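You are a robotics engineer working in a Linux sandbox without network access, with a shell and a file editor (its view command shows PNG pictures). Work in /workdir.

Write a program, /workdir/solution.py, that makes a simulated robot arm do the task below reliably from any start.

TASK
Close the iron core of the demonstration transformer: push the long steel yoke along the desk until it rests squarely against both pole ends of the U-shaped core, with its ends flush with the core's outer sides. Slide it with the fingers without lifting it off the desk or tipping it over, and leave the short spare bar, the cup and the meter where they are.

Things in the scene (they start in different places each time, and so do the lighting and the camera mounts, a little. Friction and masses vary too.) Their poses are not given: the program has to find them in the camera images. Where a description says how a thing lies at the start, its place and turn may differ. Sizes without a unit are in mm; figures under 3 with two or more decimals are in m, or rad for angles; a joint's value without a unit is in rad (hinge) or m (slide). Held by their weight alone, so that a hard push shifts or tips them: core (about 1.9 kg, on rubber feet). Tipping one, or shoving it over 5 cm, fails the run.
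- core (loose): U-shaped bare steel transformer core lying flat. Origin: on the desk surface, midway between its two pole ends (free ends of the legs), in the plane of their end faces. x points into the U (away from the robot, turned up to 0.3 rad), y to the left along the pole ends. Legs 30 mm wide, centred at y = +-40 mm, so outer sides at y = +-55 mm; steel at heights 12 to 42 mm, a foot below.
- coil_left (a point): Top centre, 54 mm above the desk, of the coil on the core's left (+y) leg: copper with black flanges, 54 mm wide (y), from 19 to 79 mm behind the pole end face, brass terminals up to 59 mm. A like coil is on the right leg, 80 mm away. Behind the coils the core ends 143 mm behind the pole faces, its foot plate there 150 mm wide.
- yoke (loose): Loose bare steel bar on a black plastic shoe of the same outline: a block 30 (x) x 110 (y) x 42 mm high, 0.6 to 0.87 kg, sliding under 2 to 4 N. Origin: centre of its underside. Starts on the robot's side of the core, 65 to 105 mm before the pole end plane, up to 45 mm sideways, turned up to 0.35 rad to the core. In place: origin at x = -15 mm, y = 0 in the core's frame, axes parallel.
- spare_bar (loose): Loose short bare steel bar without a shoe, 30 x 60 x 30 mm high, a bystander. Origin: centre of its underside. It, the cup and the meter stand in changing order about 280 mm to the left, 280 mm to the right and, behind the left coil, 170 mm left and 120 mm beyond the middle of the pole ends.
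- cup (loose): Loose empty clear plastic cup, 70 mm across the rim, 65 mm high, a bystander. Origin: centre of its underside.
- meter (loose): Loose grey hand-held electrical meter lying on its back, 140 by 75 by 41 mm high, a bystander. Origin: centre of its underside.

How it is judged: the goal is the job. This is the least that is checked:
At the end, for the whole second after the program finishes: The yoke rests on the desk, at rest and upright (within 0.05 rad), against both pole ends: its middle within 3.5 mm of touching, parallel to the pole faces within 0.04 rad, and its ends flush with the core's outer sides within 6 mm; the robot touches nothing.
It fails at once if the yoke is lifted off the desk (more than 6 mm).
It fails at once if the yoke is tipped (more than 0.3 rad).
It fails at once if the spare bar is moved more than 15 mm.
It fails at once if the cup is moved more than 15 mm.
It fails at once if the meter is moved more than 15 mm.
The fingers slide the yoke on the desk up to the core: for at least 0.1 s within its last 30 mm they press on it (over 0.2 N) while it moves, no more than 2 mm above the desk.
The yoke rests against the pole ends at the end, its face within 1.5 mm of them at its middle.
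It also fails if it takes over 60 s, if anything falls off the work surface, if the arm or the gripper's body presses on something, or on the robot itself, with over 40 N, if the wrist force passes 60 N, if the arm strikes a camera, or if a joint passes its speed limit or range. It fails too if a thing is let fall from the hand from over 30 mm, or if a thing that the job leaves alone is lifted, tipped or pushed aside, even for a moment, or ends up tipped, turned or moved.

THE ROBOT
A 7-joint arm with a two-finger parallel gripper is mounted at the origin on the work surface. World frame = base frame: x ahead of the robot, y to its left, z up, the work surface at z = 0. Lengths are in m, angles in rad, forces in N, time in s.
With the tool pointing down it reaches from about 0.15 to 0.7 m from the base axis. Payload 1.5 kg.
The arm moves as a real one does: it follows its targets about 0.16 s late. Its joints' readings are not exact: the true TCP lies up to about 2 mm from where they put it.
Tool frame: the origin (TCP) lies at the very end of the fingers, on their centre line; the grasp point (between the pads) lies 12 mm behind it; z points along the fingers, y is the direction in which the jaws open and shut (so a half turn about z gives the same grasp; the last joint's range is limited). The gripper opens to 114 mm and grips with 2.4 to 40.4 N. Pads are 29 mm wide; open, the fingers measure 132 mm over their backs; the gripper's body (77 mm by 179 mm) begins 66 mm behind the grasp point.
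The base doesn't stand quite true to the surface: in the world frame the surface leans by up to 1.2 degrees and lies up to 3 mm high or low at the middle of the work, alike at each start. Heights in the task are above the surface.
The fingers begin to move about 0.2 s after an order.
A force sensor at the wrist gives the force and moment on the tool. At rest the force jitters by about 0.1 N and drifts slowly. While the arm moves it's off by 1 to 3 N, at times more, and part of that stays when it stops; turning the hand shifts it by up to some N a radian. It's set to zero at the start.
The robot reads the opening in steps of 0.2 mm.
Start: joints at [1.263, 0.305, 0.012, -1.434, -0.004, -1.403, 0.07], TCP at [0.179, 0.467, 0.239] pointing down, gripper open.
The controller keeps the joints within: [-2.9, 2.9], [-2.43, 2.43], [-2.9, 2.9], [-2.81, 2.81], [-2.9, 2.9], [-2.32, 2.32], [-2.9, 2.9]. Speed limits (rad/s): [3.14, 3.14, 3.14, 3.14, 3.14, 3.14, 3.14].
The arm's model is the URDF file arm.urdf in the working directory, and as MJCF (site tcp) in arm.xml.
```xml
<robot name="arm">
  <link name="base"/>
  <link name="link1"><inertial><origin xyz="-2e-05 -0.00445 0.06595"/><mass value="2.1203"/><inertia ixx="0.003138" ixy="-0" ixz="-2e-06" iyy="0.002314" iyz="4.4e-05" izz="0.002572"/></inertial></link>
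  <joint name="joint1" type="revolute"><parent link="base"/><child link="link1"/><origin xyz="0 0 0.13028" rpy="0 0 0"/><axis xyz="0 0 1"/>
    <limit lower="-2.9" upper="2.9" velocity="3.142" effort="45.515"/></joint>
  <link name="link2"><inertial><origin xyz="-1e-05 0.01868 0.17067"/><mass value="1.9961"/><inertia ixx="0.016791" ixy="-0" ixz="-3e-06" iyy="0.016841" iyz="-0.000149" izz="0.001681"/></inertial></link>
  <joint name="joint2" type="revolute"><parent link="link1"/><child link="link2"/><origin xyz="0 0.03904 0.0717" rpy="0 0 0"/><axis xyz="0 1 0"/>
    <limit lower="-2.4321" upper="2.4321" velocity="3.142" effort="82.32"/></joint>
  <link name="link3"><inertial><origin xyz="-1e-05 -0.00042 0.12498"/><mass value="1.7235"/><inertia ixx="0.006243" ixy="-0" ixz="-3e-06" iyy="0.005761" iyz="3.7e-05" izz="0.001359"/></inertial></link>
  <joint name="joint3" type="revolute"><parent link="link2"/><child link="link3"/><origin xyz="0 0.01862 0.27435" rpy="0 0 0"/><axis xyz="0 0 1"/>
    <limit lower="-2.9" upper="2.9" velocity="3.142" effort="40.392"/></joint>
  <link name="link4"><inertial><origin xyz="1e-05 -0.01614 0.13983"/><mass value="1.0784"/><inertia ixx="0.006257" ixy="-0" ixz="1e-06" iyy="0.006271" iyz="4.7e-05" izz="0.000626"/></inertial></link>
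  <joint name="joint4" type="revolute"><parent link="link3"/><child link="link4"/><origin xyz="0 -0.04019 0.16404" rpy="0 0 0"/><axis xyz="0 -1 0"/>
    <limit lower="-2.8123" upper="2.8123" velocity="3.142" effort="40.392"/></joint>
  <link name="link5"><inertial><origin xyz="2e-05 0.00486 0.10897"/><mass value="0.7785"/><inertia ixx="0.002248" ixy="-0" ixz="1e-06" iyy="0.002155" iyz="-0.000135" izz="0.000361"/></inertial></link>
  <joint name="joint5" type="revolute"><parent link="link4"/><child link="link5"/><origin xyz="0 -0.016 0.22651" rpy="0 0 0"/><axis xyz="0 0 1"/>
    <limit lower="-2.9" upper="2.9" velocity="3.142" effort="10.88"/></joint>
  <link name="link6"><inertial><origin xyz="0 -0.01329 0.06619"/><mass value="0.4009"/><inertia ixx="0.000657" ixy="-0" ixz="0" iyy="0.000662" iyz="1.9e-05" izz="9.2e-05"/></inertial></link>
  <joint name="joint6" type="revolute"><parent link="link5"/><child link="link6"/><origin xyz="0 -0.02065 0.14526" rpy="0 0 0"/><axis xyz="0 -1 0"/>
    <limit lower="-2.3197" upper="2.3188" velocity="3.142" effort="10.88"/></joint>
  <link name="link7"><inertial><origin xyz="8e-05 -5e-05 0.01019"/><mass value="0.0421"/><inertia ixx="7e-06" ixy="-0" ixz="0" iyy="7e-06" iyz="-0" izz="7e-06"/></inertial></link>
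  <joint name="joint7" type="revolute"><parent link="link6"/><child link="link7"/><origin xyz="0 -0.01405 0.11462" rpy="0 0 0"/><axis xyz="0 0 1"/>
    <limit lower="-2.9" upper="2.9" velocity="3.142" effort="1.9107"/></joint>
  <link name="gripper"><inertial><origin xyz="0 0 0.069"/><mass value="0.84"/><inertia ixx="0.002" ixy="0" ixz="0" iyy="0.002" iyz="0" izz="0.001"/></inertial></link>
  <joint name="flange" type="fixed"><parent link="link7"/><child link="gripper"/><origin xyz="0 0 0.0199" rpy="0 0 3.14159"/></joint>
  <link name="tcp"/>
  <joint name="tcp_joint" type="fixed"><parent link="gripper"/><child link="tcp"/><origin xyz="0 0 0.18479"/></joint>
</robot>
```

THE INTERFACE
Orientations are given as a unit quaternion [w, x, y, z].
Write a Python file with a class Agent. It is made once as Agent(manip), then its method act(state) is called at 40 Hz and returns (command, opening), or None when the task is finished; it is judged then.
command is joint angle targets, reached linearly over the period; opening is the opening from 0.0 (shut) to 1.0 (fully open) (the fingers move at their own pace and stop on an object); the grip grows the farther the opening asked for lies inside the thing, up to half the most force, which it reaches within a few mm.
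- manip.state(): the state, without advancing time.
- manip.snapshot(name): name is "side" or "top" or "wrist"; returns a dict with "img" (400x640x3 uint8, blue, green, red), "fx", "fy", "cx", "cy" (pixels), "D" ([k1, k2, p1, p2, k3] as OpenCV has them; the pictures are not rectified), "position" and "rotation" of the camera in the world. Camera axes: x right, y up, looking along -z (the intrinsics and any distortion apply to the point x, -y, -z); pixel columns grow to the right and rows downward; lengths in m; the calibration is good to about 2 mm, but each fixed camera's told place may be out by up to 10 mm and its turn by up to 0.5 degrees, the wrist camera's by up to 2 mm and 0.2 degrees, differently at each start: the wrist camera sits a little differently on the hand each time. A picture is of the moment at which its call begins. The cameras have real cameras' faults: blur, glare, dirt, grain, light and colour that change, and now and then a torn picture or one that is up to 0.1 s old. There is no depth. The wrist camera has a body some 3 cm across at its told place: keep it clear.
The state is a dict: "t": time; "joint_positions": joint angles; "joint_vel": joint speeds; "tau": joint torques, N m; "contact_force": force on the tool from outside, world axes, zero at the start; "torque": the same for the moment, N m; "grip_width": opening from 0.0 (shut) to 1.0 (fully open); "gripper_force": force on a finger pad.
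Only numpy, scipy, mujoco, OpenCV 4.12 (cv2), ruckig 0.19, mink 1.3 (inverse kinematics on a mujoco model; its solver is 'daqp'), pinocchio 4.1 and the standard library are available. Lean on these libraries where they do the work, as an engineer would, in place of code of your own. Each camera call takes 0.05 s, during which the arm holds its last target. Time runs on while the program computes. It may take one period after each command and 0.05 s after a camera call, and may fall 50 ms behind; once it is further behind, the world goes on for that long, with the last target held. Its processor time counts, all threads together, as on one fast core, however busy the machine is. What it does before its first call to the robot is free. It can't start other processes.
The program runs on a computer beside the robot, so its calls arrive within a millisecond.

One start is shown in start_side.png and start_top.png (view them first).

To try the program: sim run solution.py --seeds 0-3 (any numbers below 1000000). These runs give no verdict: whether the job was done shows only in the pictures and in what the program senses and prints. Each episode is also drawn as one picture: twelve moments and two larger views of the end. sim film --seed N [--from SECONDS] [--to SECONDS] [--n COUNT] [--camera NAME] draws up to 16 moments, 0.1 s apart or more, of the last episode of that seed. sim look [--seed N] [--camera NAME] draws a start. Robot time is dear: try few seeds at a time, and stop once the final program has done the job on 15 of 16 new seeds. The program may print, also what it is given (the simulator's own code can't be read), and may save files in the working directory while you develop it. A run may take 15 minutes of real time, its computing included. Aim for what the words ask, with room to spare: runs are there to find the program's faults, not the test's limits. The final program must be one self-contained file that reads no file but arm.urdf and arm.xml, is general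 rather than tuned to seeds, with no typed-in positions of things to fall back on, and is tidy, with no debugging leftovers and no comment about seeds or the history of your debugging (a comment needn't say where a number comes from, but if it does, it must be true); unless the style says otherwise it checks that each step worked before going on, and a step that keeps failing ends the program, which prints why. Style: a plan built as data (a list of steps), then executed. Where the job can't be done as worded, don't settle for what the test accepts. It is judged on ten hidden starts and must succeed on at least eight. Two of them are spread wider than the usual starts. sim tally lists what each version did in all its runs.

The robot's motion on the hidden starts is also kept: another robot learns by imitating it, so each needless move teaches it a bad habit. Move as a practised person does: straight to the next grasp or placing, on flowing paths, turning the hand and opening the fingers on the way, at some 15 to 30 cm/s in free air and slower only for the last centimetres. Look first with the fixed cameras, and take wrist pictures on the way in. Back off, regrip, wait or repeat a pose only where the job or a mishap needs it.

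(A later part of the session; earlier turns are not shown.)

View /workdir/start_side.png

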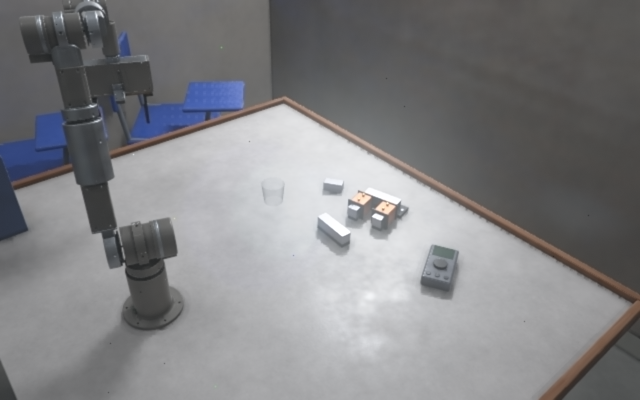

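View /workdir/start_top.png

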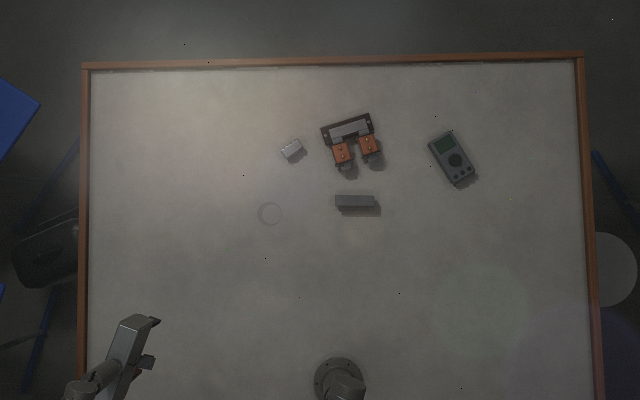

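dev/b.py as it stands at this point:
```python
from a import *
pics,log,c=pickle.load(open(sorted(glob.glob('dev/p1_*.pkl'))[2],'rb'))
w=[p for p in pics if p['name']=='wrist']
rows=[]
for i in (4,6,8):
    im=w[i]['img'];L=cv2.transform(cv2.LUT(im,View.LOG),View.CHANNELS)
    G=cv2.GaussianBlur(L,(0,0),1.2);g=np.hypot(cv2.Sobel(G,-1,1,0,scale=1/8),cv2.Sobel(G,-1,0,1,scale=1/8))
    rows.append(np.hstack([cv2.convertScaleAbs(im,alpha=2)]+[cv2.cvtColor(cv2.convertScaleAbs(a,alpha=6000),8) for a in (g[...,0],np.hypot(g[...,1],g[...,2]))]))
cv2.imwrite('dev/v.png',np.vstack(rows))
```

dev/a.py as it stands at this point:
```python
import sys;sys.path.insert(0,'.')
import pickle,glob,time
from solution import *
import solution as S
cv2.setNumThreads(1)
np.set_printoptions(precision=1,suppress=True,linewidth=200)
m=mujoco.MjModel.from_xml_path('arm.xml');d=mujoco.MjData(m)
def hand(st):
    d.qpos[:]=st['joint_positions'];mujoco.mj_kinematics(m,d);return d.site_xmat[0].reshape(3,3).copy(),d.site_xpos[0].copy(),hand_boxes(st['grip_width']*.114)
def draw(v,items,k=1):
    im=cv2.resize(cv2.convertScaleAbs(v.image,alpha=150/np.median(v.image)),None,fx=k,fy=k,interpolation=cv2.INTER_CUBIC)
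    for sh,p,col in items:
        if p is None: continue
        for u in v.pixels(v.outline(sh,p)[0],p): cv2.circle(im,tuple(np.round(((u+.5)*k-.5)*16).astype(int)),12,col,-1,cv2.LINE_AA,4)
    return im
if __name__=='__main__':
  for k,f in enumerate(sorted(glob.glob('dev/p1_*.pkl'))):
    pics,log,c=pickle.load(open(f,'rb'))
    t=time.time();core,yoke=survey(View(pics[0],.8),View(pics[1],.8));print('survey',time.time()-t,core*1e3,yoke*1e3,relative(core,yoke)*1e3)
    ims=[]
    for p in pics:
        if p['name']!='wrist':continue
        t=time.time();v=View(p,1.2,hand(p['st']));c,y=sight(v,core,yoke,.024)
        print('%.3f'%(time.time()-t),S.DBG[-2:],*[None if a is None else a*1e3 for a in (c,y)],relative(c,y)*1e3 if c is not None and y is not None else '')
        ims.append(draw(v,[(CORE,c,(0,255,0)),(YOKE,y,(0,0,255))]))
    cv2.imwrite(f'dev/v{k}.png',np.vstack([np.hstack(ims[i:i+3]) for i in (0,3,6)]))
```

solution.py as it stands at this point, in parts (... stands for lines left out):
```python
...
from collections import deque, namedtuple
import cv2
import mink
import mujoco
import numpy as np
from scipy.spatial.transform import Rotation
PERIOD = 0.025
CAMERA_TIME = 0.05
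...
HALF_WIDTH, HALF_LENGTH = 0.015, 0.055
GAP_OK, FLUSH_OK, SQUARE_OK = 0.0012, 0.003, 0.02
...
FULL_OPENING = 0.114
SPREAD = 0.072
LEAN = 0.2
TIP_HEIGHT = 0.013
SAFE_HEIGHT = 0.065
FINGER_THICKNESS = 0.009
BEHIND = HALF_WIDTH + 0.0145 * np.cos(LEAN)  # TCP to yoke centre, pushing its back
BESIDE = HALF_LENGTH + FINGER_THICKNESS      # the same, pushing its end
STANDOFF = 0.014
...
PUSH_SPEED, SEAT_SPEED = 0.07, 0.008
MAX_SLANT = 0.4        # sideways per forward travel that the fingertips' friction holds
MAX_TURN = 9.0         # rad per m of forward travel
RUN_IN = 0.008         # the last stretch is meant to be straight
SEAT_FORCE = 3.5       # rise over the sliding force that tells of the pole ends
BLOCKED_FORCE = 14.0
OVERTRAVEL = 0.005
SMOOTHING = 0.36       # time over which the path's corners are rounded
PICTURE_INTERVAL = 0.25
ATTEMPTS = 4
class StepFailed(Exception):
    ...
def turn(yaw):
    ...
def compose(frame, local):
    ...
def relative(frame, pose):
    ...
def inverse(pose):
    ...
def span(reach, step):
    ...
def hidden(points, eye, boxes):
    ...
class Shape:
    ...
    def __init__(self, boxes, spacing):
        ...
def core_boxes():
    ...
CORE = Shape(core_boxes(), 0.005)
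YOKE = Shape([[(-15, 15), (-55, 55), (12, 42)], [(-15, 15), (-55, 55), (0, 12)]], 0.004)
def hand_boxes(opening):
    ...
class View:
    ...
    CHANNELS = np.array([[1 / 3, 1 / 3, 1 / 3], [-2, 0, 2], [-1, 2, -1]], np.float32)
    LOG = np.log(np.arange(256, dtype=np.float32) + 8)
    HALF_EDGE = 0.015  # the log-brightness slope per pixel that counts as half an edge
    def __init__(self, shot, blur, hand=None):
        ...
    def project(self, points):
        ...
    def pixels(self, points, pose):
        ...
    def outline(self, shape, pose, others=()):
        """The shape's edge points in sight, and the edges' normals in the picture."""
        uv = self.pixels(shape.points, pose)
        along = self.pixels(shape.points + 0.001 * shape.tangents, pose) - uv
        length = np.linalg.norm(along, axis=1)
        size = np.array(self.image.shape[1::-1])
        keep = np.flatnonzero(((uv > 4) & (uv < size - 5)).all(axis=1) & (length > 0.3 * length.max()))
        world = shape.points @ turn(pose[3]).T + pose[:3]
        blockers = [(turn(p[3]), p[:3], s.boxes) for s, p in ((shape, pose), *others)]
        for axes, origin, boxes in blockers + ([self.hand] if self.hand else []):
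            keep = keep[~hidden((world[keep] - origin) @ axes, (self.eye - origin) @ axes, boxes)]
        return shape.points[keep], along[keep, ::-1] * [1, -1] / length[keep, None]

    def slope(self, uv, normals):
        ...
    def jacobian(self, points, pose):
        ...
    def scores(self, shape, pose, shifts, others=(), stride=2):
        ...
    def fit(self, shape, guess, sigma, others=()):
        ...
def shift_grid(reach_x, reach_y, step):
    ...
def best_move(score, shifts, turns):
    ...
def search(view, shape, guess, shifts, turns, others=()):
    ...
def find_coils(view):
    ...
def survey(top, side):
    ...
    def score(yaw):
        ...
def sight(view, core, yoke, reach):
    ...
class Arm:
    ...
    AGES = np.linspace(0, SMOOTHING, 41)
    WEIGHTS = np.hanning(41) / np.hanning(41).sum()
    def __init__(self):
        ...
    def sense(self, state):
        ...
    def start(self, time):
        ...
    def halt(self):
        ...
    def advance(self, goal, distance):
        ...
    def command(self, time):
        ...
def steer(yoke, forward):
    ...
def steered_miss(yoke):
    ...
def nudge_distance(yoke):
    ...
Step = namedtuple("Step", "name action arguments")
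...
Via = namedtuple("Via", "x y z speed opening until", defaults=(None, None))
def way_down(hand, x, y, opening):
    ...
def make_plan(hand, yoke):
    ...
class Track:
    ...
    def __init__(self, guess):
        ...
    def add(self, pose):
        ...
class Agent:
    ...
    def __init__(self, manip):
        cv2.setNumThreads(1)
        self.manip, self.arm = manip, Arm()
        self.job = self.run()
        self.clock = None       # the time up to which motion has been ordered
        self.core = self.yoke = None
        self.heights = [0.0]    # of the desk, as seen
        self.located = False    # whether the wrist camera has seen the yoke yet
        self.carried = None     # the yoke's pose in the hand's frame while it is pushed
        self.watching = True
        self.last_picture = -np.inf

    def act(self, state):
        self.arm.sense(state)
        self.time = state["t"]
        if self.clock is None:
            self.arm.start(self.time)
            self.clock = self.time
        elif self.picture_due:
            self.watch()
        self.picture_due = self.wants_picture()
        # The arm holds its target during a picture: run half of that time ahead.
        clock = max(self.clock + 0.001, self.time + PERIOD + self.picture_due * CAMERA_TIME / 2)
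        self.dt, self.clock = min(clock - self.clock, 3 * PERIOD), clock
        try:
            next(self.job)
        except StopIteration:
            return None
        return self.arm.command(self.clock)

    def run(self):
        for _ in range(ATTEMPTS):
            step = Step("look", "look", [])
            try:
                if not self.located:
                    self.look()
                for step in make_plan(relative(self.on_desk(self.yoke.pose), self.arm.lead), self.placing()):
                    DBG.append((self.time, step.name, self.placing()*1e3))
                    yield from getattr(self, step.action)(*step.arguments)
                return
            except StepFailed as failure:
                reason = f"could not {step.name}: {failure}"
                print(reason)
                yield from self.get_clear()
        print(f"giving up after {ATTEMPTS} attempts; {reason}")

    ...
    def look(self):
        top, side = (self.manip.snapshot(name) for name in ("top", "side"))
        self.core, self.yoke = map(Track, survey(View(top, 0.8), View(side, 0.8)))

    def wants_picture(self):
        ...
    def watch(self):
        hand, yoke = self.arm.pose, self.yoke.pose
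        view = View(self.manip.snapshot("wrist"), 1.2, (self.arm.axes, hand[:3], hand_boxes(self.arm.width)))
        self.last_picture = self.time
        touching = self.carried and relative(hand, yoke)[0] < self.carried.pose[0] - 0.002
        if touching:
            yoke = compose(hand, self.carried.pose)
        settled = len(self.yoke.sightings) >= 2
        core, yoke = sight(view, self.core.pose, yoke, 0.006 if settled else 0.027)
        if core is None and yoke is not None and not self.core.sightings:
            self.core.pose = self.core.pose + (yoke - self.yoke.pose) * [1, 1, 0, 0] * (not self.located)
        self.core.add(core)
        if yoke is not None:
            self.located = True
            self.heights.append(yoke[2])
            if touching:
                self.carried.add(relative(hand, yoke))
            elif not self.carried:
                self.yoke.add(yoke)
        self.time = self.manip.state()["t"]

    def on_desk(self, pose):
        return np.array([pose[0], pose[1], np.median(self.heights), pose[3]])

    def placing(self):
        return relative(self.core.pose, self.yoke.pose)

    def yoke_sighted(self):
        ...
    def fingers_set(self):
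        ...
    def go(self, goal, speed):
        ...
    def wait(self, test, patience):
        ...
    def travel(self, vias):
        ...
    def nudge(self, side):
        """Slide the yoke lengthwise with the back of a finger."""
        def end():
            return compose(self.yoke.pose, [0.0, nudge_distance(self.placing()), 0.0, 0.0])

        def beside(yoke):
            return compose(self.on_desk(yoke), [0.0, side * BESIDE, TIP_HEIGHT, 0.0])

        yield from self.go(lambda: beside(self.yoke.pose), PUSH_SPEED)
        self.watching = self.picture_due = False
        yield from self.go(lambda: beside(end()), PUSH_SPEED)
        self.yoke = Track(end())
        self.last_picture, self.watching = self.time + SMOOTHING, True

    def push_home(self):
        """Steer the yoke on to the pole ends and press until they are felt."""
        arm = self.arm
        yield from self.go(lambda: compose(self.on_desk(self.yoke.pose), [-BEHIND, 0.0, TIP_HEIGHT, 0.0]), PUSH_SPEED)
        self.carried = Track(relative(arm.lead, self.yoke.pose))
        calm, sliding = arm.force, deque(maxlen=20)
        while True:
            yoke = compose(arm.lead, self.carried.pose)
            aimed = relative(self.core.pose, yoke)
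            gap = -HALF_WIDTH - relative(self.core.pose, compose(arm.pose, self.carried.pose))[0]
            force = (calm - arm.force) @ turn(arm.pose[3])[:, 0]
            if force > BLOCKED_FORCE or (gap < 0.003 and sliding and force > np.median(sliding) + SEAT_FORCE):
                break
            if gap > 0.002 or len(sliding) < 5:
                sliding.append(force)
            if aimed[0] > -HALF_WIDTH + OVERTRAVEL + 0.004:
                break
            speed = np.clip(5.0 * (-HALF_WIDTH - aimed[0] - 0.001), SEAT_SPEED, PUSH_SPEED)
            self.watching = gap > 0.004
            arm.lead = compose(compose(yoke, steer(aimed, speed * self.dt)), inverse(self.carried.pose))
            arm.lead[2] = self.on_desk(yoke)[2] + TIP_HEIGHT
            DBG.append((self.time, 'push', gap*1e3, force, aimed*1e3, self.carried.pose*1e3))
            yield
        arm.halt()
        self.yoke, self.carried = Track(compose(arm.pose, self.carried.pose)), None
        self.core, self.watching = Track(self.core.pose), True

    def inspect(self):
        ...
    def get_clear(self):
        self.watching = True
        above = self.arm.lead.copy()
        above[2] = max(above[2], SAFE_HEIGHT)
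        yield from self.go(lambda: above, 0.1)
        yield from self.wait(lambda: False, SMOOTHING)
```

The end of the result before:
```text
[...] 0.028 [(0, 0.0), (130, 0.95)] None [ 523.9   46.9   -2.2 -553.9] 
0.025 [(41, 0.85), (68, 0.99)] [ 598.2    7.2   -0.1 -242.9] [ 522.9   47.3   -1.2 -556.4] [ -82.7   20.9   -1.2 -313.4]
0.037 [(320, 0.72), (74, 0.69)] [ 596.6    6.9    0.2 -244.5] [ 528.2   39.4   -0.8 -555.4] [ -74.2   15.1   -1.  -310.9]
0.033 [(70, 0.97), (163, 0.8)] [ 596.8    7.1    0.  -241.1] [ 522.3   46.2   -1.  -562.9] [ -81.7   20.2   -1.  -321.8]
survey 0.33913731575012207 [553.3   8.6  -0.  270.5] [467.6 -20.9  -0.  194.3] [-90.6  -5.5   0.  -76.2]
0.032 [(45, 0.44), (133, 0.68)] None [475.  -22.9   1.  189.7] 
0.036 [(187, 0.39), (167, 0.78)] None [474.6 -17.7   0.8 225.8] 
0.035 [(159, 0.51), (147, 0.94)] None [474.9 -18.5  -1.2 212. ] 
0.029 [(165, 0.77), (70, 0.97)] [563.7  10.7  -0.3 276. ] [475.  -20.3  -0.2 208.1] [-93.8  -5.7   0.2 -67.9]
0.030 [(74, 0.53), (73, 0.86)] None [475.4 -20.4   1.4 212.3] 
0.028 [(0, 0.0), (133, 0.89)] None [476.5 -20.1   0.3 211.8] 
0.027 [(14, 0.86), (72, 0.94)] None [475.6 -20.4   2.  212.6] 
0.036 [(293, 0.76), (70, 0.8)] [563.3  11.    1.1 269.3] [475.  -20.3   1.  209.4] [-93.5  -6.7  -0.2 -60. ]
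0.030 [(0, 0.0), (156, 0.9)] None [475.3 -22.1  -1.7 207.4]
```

```bash
cd /workdir; python - <<'E'
s=open('solution.py').read()
def rep(a,b):
    global s
    assert s.count(a)==1,a
    s=s.replace(a,b)
rep('''        keep = np.flatnonzero(((uv > 4) & (uv < size - 5)).all(axis=1) & (length > 0.3 * length.max()))
''','''        inside = ((uv > 4) & (uv < size - 5)).all(axis=1)
        keep = np.flatnonzero(inside & (length > 0.3 * np.max(length * inside)))
''')
rep('''        self.arm.sense(state)
        self.time = state["t"]
        if self.clock is None:
            self.arm.start(self.time)
            self.clock = self.time
        elif self.picture_due:
            self.watch()
''','''        self.arm.sense(state)
        if self.picture_due:
            self.last_picture = state["t"]
            self.watch()
            state = self.manip.state()
            self.arm.sense(state)
        self.time = state["t"]
        if self.clock is None:
            self.arm.start(self.time)
            self.clock = self.time
''')
rep('''        self.located = False    # whether the wrist camera has seen the yoke yet
''','''        self.surveyed = None    # the core in the yoke's frame, until better is known
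        self.streak = 0         # wrist pictures in a row that showed the yoke
''')
rep("        self.watching = True\n        self.last_picture = -np.inf","        self.watching, self.picture_due = True, False\n        self.last_picture = -np.inf")
rep("if not self.located:\n                    self.look()","if len(self.heights) == 1:\n                    self.look()")
rep("View(side, 0.8)))\n","View(side, 0.8)))\n        self.surveyed = relative(self.yoke.pose, self.core.pose)\n")
rep("        self.last_picture = self.time\n","")
a=s.index("        settled = len");b=s.index("    def on_desk")
s=s[:a]+'''        core, yoke = sight(view, self.core.pose, yoke, 0.0075 if self.streak >= 2 else 0.027)
        self.streak = 0 if yoke is None else self.streak + 1
        self.core.add(core)
        if yoke is not None:
            self.heights.append(yoke[2])
            if touching:
                self.carried.add(relative(hand, yoke))
            elif not self.carried:
                self.yoke.add(yoke)
        if self.surveyed is not None and not self.core.sightings:
            self.core.pose = compose(self.yoke.pose, self.surveyed)

'''+s[b:]
rep("        self.watching = self.picture_due = False\n","        self.watching = self.picture_due = False\n        self.surveyed = None\n")
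rep("        calm, sliding =","        self.surveyed = None\n        calm, sliding =")
open('solution.py','w').write(s)
E
cat > dev/wrap.txt <<'E'

import pickle as _pk, time as _tm
_A=Agent; _sight=sight
_rec={'pics':[],'log':[]}
def sight(view,core,yoke,reach):
    r=_sight(view,core,yoke,reach);_rec['pics'][-1].update(guess=(core,yoke,reach),found=r,q=DBG[-2:]);return r
class _M:
    def __init__(s,m): s.m=m
    def state(s): return s.m.state()
    def snapshot(s,n):
        st=s.m.state();d=s.m.snapshot(n);_rec['pics'].append(dict(d,st=st,name=n));return d
class Agent(_A):
    def __init__(s,m): super().__init__(_M(m))
    def act(s,st):
        c=super().act(st);_rec['log'].append((st,c))
        if c is None:
            _rec['dbg']=DBG;_pk.dump(_rec,open('dev/r_%d.pkl'%(_tm.time()*1000),'wb'))
        return c
E
cat > dev/run.sh <<'E'
cd /workdir; cat solution.py dev/wrap.txt > dev/w.py; sim run dev/w.py --seeds $1
E
cat > dev/show.py <<'E'
from a import *
n=int(sys.argv[1]);r=pickle.load(open(sorted(glob.glob('dev/r_*.pkl'))[n],'rb'))
ims=[]
for p in r['pics']:
    if p['name']!='wrist':continue
    c,y=p['found'];h=hand(p['st'])
    print('%.2f'%p['st']['t'],h[1]*1e3,p['q'],*[None if a is None else a*1e3 for a in (c,y)],relative(c,y)*1e3 if c is not None and y is not None else '')
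    im=draw(View(p,1.2,h),[(CORE,c,(0,255,0)),(YOKE,y,(0,0,255))]);cv2.putText(im,'%.2f'%p['st']['t'],(5,390),0,.8,(0,255,255),2);ims.append(im[:,60:620])
while len(ims)%4: ims.append(ims[0]*0)
cv2.imwrite('dev/v.png',np.vstack([np.hstack(ims[i:i+4]) for i in range(0,len(ims),4)]))
for e in r['dbg']:
    if e[1]=='push':
        if len(sys.argv)>2: print('%.3f gap %.1f F %.1f'%(e[0],e[2],e[3]),e[4],e[5])
    elif isinstance(e[1],str): print('%.2f'%e[0],*e[1:])
if len(sys.argv)>2:
  for st,cm in r['log'][:-1:int(sys.argv[2])]:
    print('%.3f'%st['t'],hand(dict(joint_positions=cm[0],grip_width=0))[1]*1e3,hand(st)[1]*1e3,st['contact_force'],'%.2f'%st['grip_width'])
E
cat > dev/b.py <<'E'
from a import *
import cProfile
pics,log,c=pickle.load(open(sorted(glob.glob('dev/p1_*.pkl'))[2],'rb'))
cProfile.run("survey(View(pics[0],.8),View(pics[1],.8))",sort='tottime')
E
OMP_NUM_THREADS=1 python dev/b.py | head -16; sh dev/run.sh 2; python dev/show.py -1 4
```

View /workdir/dev/v.png

```text
         10155 function calls in 2.411 seconds

   Ordered by: internal time

   ncalls  tottime  percall  cumtime  percall filename:lineno(function)
        8    0.899    0.112    0.899    0.112 {transform}
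        2    0.774    0.387    2.066    1.033 solution.py:133(__init__)
        4    0.284    0.071    0.284    0.071 {Sobel}
       13    0.156    0.012    0.156    0.012 {filter2D}
        2    0.090    0.045    0.090    0.045 {LUT}
       50    0.043    0.001    0.143    0.003 solution.py:180(scores)
       71    0.028    0.000    0.028    0.000 {remap}
      888    0.022    0.000    0.022    0.000 {method 'reduce' of 'numpy.ufunc' objects}
      459    0.022    0.000    0.026    0.000 solution.py:145(project)
       70    0.018    0.000    0.047    0.001 solution.py:169(slope)
        2    0.011    0.005    0.011    0.005 {GaussianBlur}
seed 2: ran (7.52 s, 0.57 s of it while the program computed)
  peaks (forces smoothed over 0.04 s; joint_speed as a share of its limit): {'wrist_N': 7.15, 'joint_speed': 0.38}
  printed:
    core closed: gap 0.6 mm, 1.0 mm sideways, turned -0.002 rad
seed 2 drawn, picture: /workdir/pics/film_6_2.png
1 run
2.44 [450.7 128.3 145.5] [(23, 0.52), (133, 0.51)] None None 
2.72 [482.8  90.2 116.7] [(121, 0.51), (126, 0.63)] None [ 524.7   46.    -1.1 -537.1] 
2.99 [494.2  77.4  81.3] [(117, 0.57), (71, 0.9)] None [ 522.4   47.3   -2.6 -564.2] 
3.27 [488.1  69.   52.2] [(64, 0.73), (70, 0.77)] [ 598.6    7.    -2.1 -245.1] [ 522.3   46.9   -3.8 -547.2] [ -83.7   20.2   -1.7 -302.1]
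3.54 [488.5  68.2  20.4] [(29, 1.0), (70, 0.77)] [ 597.8    6.8   -1.7 -247.7] [ 523.1   47.9   -3.7 -540.8] [ -82.5   21.5   -2.  -293. ]
3.82 [497.6  59.   10.6] [(47, 0.87), (130, 0.72)] [ 598.1    6.8   -0.8 -241.9] [ 522.3   46.3   -3.9 -526.4] [ -83.    20.2   -3.1 -284.5]
4.09 [511.9  45.8   9.8] [(107, 0.32), (131, 0.82)] None [ 537.9   36.7   -3.5 -392.3] 
4.37 [527.8  32.6   9.3] [(154, 0.4), (130, 0.89)] None [ 554.6   26.5   -3.3 -291.5] 
4.65 [539.1  24.2   8.7] [(154, 0.71), (130, 0.78)] [ 597.     6.8   -0.4 -245.9] [ 567.    19.7   -2.1 -234.6] [-32.2   5.2  -1.7  11.3]
4.92 [550.9  16.8   9.1] [(172, 0.78), (130, 0.88)] [ 596.9    6.9    0.5 -243. ] [ 577.4   12.4   -4.4 -224.3] [-20.2   0.6  -4.9  18.7]
5.42 [554.6  16.2   9.1] [(176, 0.81), (130, 0.72)] [ 596.9    7.     0.5 -244.1] [ 582.1   11.7   -2.8 -260.4] [-15.5   1.   -3.3 -16.3]
5.70 [554.5  16.3   9.7] [(187, 0.78), (130, 0.73)] [ 597.     7.     0.3 -244.3] [ 582.1   11.7   -2.7 -227.6] [-15.6   1.   -2.9  16.7]
5.97 [540.9  20.4  32.6] [(158, 0.7), (70, 0.8)] [ 597.3    6.8   -1.7 -245.4] [ 581.3   11.5   -3.3 -246.2] [-16.7   0.7  -1.6  -0.7]
0.00 reach behind the yoke [ -82.9   20.8   -0.  -307.5]
3.22 push the yoke home [ -82.9   20.8   -0.  -307.5]
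3.417 gap 80.0 F 0.0 [ -83.6   20.2   -0.5 -302.1] [ 29.2   0.  -13.8   0. ]
3.442 gap 79.8 F 0.2 [ -82.1   19.6   -0.5 -288.9] [ 29.2   0.  -13.8   0. ]
3.467 gap 79.8 F 0.8 [ -80.5   18.9   -0.5 -274.6] [ 29.2   0.  -13.8   0. ]
3.492 gap 79.7 F 0.6 [ -78.9   18.3   -0.5 -260.7] [ 29.2   0.  -13.8   0. ]
3.517 gap 79.3 F 0.2 [ -77.2   17.6   -0.5 -247.1] [ 29.2   0.  -13.8   0. ]
3.592 gap 77.0 F -0.5 [ -73.6   16.4   -0.7 -219.2] [ 29.2   0.  -13.8   0. ]
3.617 gap 76.7 F 0.1 [ -70.3   15.    -1.5 -194. ] [ 29.2   0.  -13.8   0. ]
3.642 gap 76.5 F 0.5 [ -68.7   14.4   -1.5 -182. ] [ 29.2   0.  -13.8   0. ]
3.667 gap 75.7 F 0.7 [ -67.    13.7   -1.5 -170.4] [ 29.2   0.  -13.8   0. ]
3.692 gap 74.3 F 0.4 [ -65.4   13.1   -1.5 -159.1] [ 29.2   0.  -13.8   0. ]
3.717 gap 72.6 F 0.3 [ -63.7   12.4   -1.5 -148.1] [ 29.2   0.  -13.8   0. ]
3.742 gap 70.9 F 0.1 [ -62.    11.8   -1.5 -137.5] [ 29.2   0.  -13.8   0. ]
3.767 gap 69.3 F 0.9 [ -60.3   11.2   -1.5 -127.2] [ 29.2   0.  -13.8   0. ]
3.792 gap 68.2 F 2.5 [ -58.6   10.5   -1.5 -117.3] [ 29.2   0.  -13.8   0. ]
3.867 gap 64.2 F 3.1 [-55.1   9.5  -1.7 -99.4] [ 29.2   0.  -13.8   0. ]
3.892 gap 62.6 F 3.7 [-51.8   8.3  -2.2 -81.4] [ 29.2   0.  -13.8   0. ]
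3.917 gap 60.8 F 2.3 [-50.    7.6  -2.2 -73.1] [ 29.2   0.  -13.8   0. ]
3.942 gap 59.1 F 2.0 [-48.3   7.   -2.2 -65.2] [ 29.2   0.  -13.8   0. ]
3.967 gap 57.6 F 2.8 [-46.6   6.4  -2.2 -57.7] [ 29.2   0.  -13.8   0. ]
3.992 gap 56.0 F 3.1 [-44.9   5.9  -2.2 -50.6] [ 29.2   0.  -13.8   0. ]
4.017 gap 54.4 F 3.0 [-43.2   5.3  -2.2 -43.9] [ 29.2   0.  -13.8   0. ]
4.042 gap 52.6 F 1.8 [-41.5   4.7  -2.2 -37.5] [ 29.2   0.  -13.8   0. ]
4.067 gap 50.8 F 1.7 [-39.7   4.2  -2.2 -31.6] [ 29.2   0.  -13.8   0. ]
4.142 gap 47.3 F 3.5 [-37.9   4.1  -1.7 -41.8] [ 27.6   1.  -13.3 -21.2]
4.167 gap 45.6 F 3.9 [-34.4   2.9  -2.1 -25.4] [ 27.6   1.  -13.3 -21.2]
4.192 gap 43.8 F 2.1 [-32.7   2.3  -2.1 -18.9] [ 27.6   1.  -13.3 -21.2]
4.217 gap 42.2 F 2.2 [-30.9   1.8  -2.1 -13.2] [ 27.6   1.  -13.3 -21.2]
4.242 gap 40.7 F 2.8 [-29.2   1.3  -2.1  -8.4] [ 27.6   1.  -13.3 -21.2]
4.267 gap 39.2 F 2.6 [-27.5   1.   -2.1  -5.5] [ 27.6   1.  -13.3 -21.2]
4.292 gap 37.4 F 2.9 [-26.1   0.8  -2.1  -3.9] [ 27.6   1.  -13.3 -21.2]
4.317 gap 35.6 F 2.7 [-24.8   0.6  -2.1  -2.8] [ 27.6   1.  -13.3 -21.2]
4.342 gap 33.7 F 2.1 [-23.7   0.5  -2.1  -2.2] [ 27.6   1.  -13.3 -21.2]
4.550 gap 21.1 F 1.7 [-21.9   0.5  -1.7   0.3] [ 27.5   1.2 -12.9 -19.6]
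4.575 gap 20.6 F 1.8 [-19.7   0.4  -1.6   0.1] [ 27.5   1.2 -12.9 -19.6]
4.600 gap 20.4 F 2.3 [-19.2   0.3  -1.6   0.1] [ 27.5   1.2 -12.9 -19.6]
4.625 gap 20.1 F 4.9 [-18.8   0.3  -1.6   0.1] [ 27.5   1.2 -12.9 -19.6]
4.700 gap 13.6 F 1.1 [-17.8   0.5  -2.1   2.5] [ 27.6   1.3 -12.5 -18.1]
4.725 gap 11.2 F -0.4 [-17.4   0.5  -2.    2.3] [ 27.6   1.3 -12.5 -18.1]
4.750 gap 9.4 F 0.0 [-17.2   0.5  -2.    2.2] [ 27.6   1.3 -12.5 -18.1]
4.775 gap 8.2 F 0.2 [-17.    0.5  -2.    2.1] [ 27.6   1.3 -12.5 -18.1]
4.800 gap 7.4 F 1.0 [-16.8   0.4  -2.    2. ] [ 27.6   1.3 -12.5 -18.1]
4.825 gap 6.7 F 1.2 [-16.6   0.4  -2.    1.9] [ 27.6   1.3 -12.5 -18.1]
4.850 gap 6.1 F 1.4 [-16.4   0.4  -2.    1.8] [ 27.6   1.3 -12.5 -18.1]
4.875 gap 5.8 F 1.6 [-16.2   0.4  -2.    1.7] [ 27.6   1.3 -12.5 -18.1]
4.900 gap 5.6 F 2.1 [-16.    0.4  -2.    1.7] [ 27.6   1.3 -12.5 -18.1]
4.975 gap 4.1 F 2.9 [-14.9   0.8  -2.4  12.9] [ 27.4   1.6 -12.5  -3.8]
5.000 gap 3.6 F 2.5 [-14.5   0.8  -2.5  11.8] [ 27.4   1.6 -12.5  -3.8]
5.025 gap 3.1 F 1.7 [-14.3   0.8  -2.5  11.3] [ 27.4   1.6 -12.5  -3.8]
5.050 gap 2.7 F 1.8 [-14.1   0.7  -2.5  10.9] [ 27.4   1.6 -12.5  -3.8]
5.075 gap 2.4 F 1.8 [-13.9   0.7  -2.5  10.4] [ 27.4   1.6 -12.5  -3.8]
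5.100 gap 2.2 F 1.8 [-13.7   0.7  -2.5  10. ] [ 27.4   1.6 -12.5  -3.8]
5.125 gap 2.0 F 2.1 [-13.5   0.7  -2.5   9.6] [ 27.4   1.6 -12.5  -3.8]
5.150 gap 1.8 F 2.2 [-13.3   0.7  -2.5   9.2] [ 27.4   1.6 -12.5  -3.8]
5.175 gap 1.7 F 2.7 [-13.1   0.6  -2.5   8.8] [ 27.4   1.6 -12.5  -3.8]
5.200 gap 1.7 F 3.2 [-12.9   0.6  -2.5   8.4] [ 27.4   1.6 -12.5  -3.8]
5.225 gap 1.6 F 3.6 [-12.7   0.6  -2.5   8.1] [ 27.4   1.6 -12.5  -3.8]
5.250 gap 1.5 F 3.7 [-12.5   0.6  -2.5   7.7] [ 27.4   1.6 -12.5  -3.8]
5.275 gap 1.2 F 3.5 [-12.3   0.6  -2.5   7.4] [ 27.4   1.6 -12.5  -3.8]
5.300 gap 1.0 F 4.0 [-12.1   0.5  -2.5   7.1] [ 27.4   1.6 -12.5  -3.8]
5.325 gap 1.0 F 4.5 [-11.9   0.5  -2.5   6.8] [ 27.4   1.6 -12.5  -3.8]
5.350 gap 1.0 F 5.1 [-11.7   0.5  -2.5   6.5] [ 27.4   1.6 -12.5  -3.8]
5.38 withdraw [-16.    0.7  -3.    1.9]
5.85 check the joint [-15.6   1.   -3.1   0.2]
0.000 [176.  466.1 236.5] [176.  466.1 236.5] [0. 0. 0.] 1.00
0.642 [191.2 447.6 231.9] [176.9 466.5 235.8] [ 0.3  2.4 -0.3] 1.00
0.742 [197.1 440.5 230.2] [181.1 454.3 233.3] [-0.3 -1.8 -0.3] 1.00
0.842 [210.4 424.4 226.2] [192.8 446.8 231.5] [ 0.9 -0.1  0.3] 0.94
0.942 [227.6 403.5 221.1] [199.4 436.9 228.4] [-0.5  0.1  0.5] 0.84
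1.042 [245.1 382.3 215.9] [214.4 419.5 224.4] [-0.4 -0.1  0.7] 0.75
1.142 [262.7 361.1 210.7] [231.8 397.  219.6] [-0.9 -1.2  1.1] 0.66
1.242 [280.2 339.9 205.4] [249.3 376.1 214.5] [-0.5  0.   0. ] 0.63
1.342 [297.7 318.7 200.2] [266.8 354.9 209.4] [-0.2 -0.9 -1. ] 0.63
1.442 [315.2 297.5 195. ] [284.2 333.8 204.2] [-0.5 -0.1 -0.8] 0.63
1.542 [332.7 276.2 189.8] [301.6 312.6 198.9] [-0.7  0.2 -1.1] 0.63
1.642 [350.2 255.  184.6] [319.1 291.5 193.7] [-0.1 -0.6 -0.3] 0.63
1.742 [367.8 233.8 179.4] [336.5 270.4 188.5] [-1.  -1.  -0.2] 0.63
1.842 [385.3 212.6 174.2] [353.9 249.2 184.5] [ 0.  -0.4 -0.3] 0.63
1.942 [402.8 191.4 168.9] [371.5 228.2 180.3] [-2.2 -0.3 -0.2] 0.63
2.042 [420.1 170.4 163.5] [389.  207.1 175.3] [-1.1 -0.7  0.2] 0.63
2.142 [436.3 150.8 156.6] [405.5 185.5 169.2] [-1.2 -0.4  0.3] 0.63
2.242 [450.9 133.2 147.8] [420.8 164.4 161.8] [-1.7 -0.   0.2] 0.63
2.342 [464.8 116.3 138.3] [436.3 145.8 154.2] [-1.  -0.2  0.1] 0.63
2.442 [481.9  95.5 122. ] [450.7 128.3 145.5] [-1.8 -0.4 -0.1] 0.63
2.592 [490.1  85.7 109.4] [469.8 104.  130.8] [-1.3 -0.6  0.6] 0.63
2.692 [495.7  78.8  92.2] [480.2  92.8 119.4] [-1.5 -0.6 -0.2] 0.63
2.842 [495.7  77.1  74.7] [492.   81.7 101.6] [-1.6 -0.9 -0.1] 0.63
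2.942 [492.  73.  65.] [494.5  78.8  87.8] [-1.1 -0.1 -0.3] 0.63
3.092 [487.7  68.2  50.5] [491.2  73.3  70.4] [-1.5 -0.3 -0.2] 0.63
3.192 [487.5  68.3  37.6] [489.2  70.3  60.9] [-1.5 -0.6  0.4] 0.63
3.342 [487.5  68.6  19.3] [487.7  68.7  42.5] [ 0.  -0.6  0.1] 0.63
3.442 [490.3  66.9  12.9] [487.5  68.4  30.8] [-1.2 -0.4  0.4] 0.63
3.542 [498.2  60.8  11.3] [488.5  68.2  20.4] [-0.8  0.1 -0.2] 0.63
3.692 [503.2  55.5  11. ] [491.6  63.9  11.9] [-1.6 -0.6 -0. ] 0.63
3.792 [509.6  48.7  10.5] [496.8  60.2  10.8] [-2.9  1.5  1.8] 0.63
3.942 [516.4  42.1  10.3] [503.7  53.2  10. ] [-2.5  1.3  2.6] 0.63
4.042 [522.   37.1  10.1] [509.   48.5   9.9] [-2.3  1.1  2.5] 0.63
4.192 [530.7  29.9   9.8] [517.5  40.6   9.5] [-2.8  1.1  2.3] 0.63
4.292 [536.6  25.3   9.7] [522.9  36.2   9.2] [-3.4  1.7  2.5] 0.63
4.575 [549.8  17.7   9.6] [537.6  25.2   9.1] [-2.5  1.2  2.4] 0.63
4.725 [552.   17.    9.6] [545.9  20.8   9. ] [-0.5  0.1 -0.6] 0.63
4.825 [553.3  16.6   9.7] [549.7  17.4   9.1] [-1.9  1.   0.3] 0.63
4.925 [554.6  16.1   9.7] [550.9  16.8   9.1] [-3.5 -0.1  1.5] 0.63
5.075 [555.4  15.9   9.7] [553.2  16.3   9.2] [-2.7  0.2 -0.1] 0.63
5.175 [556.2  15.7   9.7] [553.8  16.2   9.2] [-3.6  0.7  0.7] 0.63
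5.275 [556.9  15.4   9.6] [554.4  16.2   9.2] [-4.2  1.2  1.3] 0.63
5.375 [554.6  16.2   9.1] [554.6  16.2   9.1] [-6.3  2.2  3. ] 0.63
5.525 [552.6  17.   10.3] [554.8  16.2   9.1] [-6.5  2.5  2.7] 0.63
5.625 [547.   19.4  14. ] [554.9  16.3   9. ] [-5.5  1.8  3.8] 0.63
5.775 [539.6  22.9  28. ] [551.   15.2  13.2] [-0.9 -0.8  0.3] 0.63
5.875 [537.6  23.4  42.4] [544.7  17.7  20.3] [-1.1 -0.8 -0.6] 0.63
5.975 [535.6  23.4  59.2] [540.9  20.4  32.6] [-0.7  0.1 -0.1] 0.63
6.125 [535.3  23.3  61.9] [535.7  21.5  50.6] [-0.9 -0.4  0.4] 0.63
```

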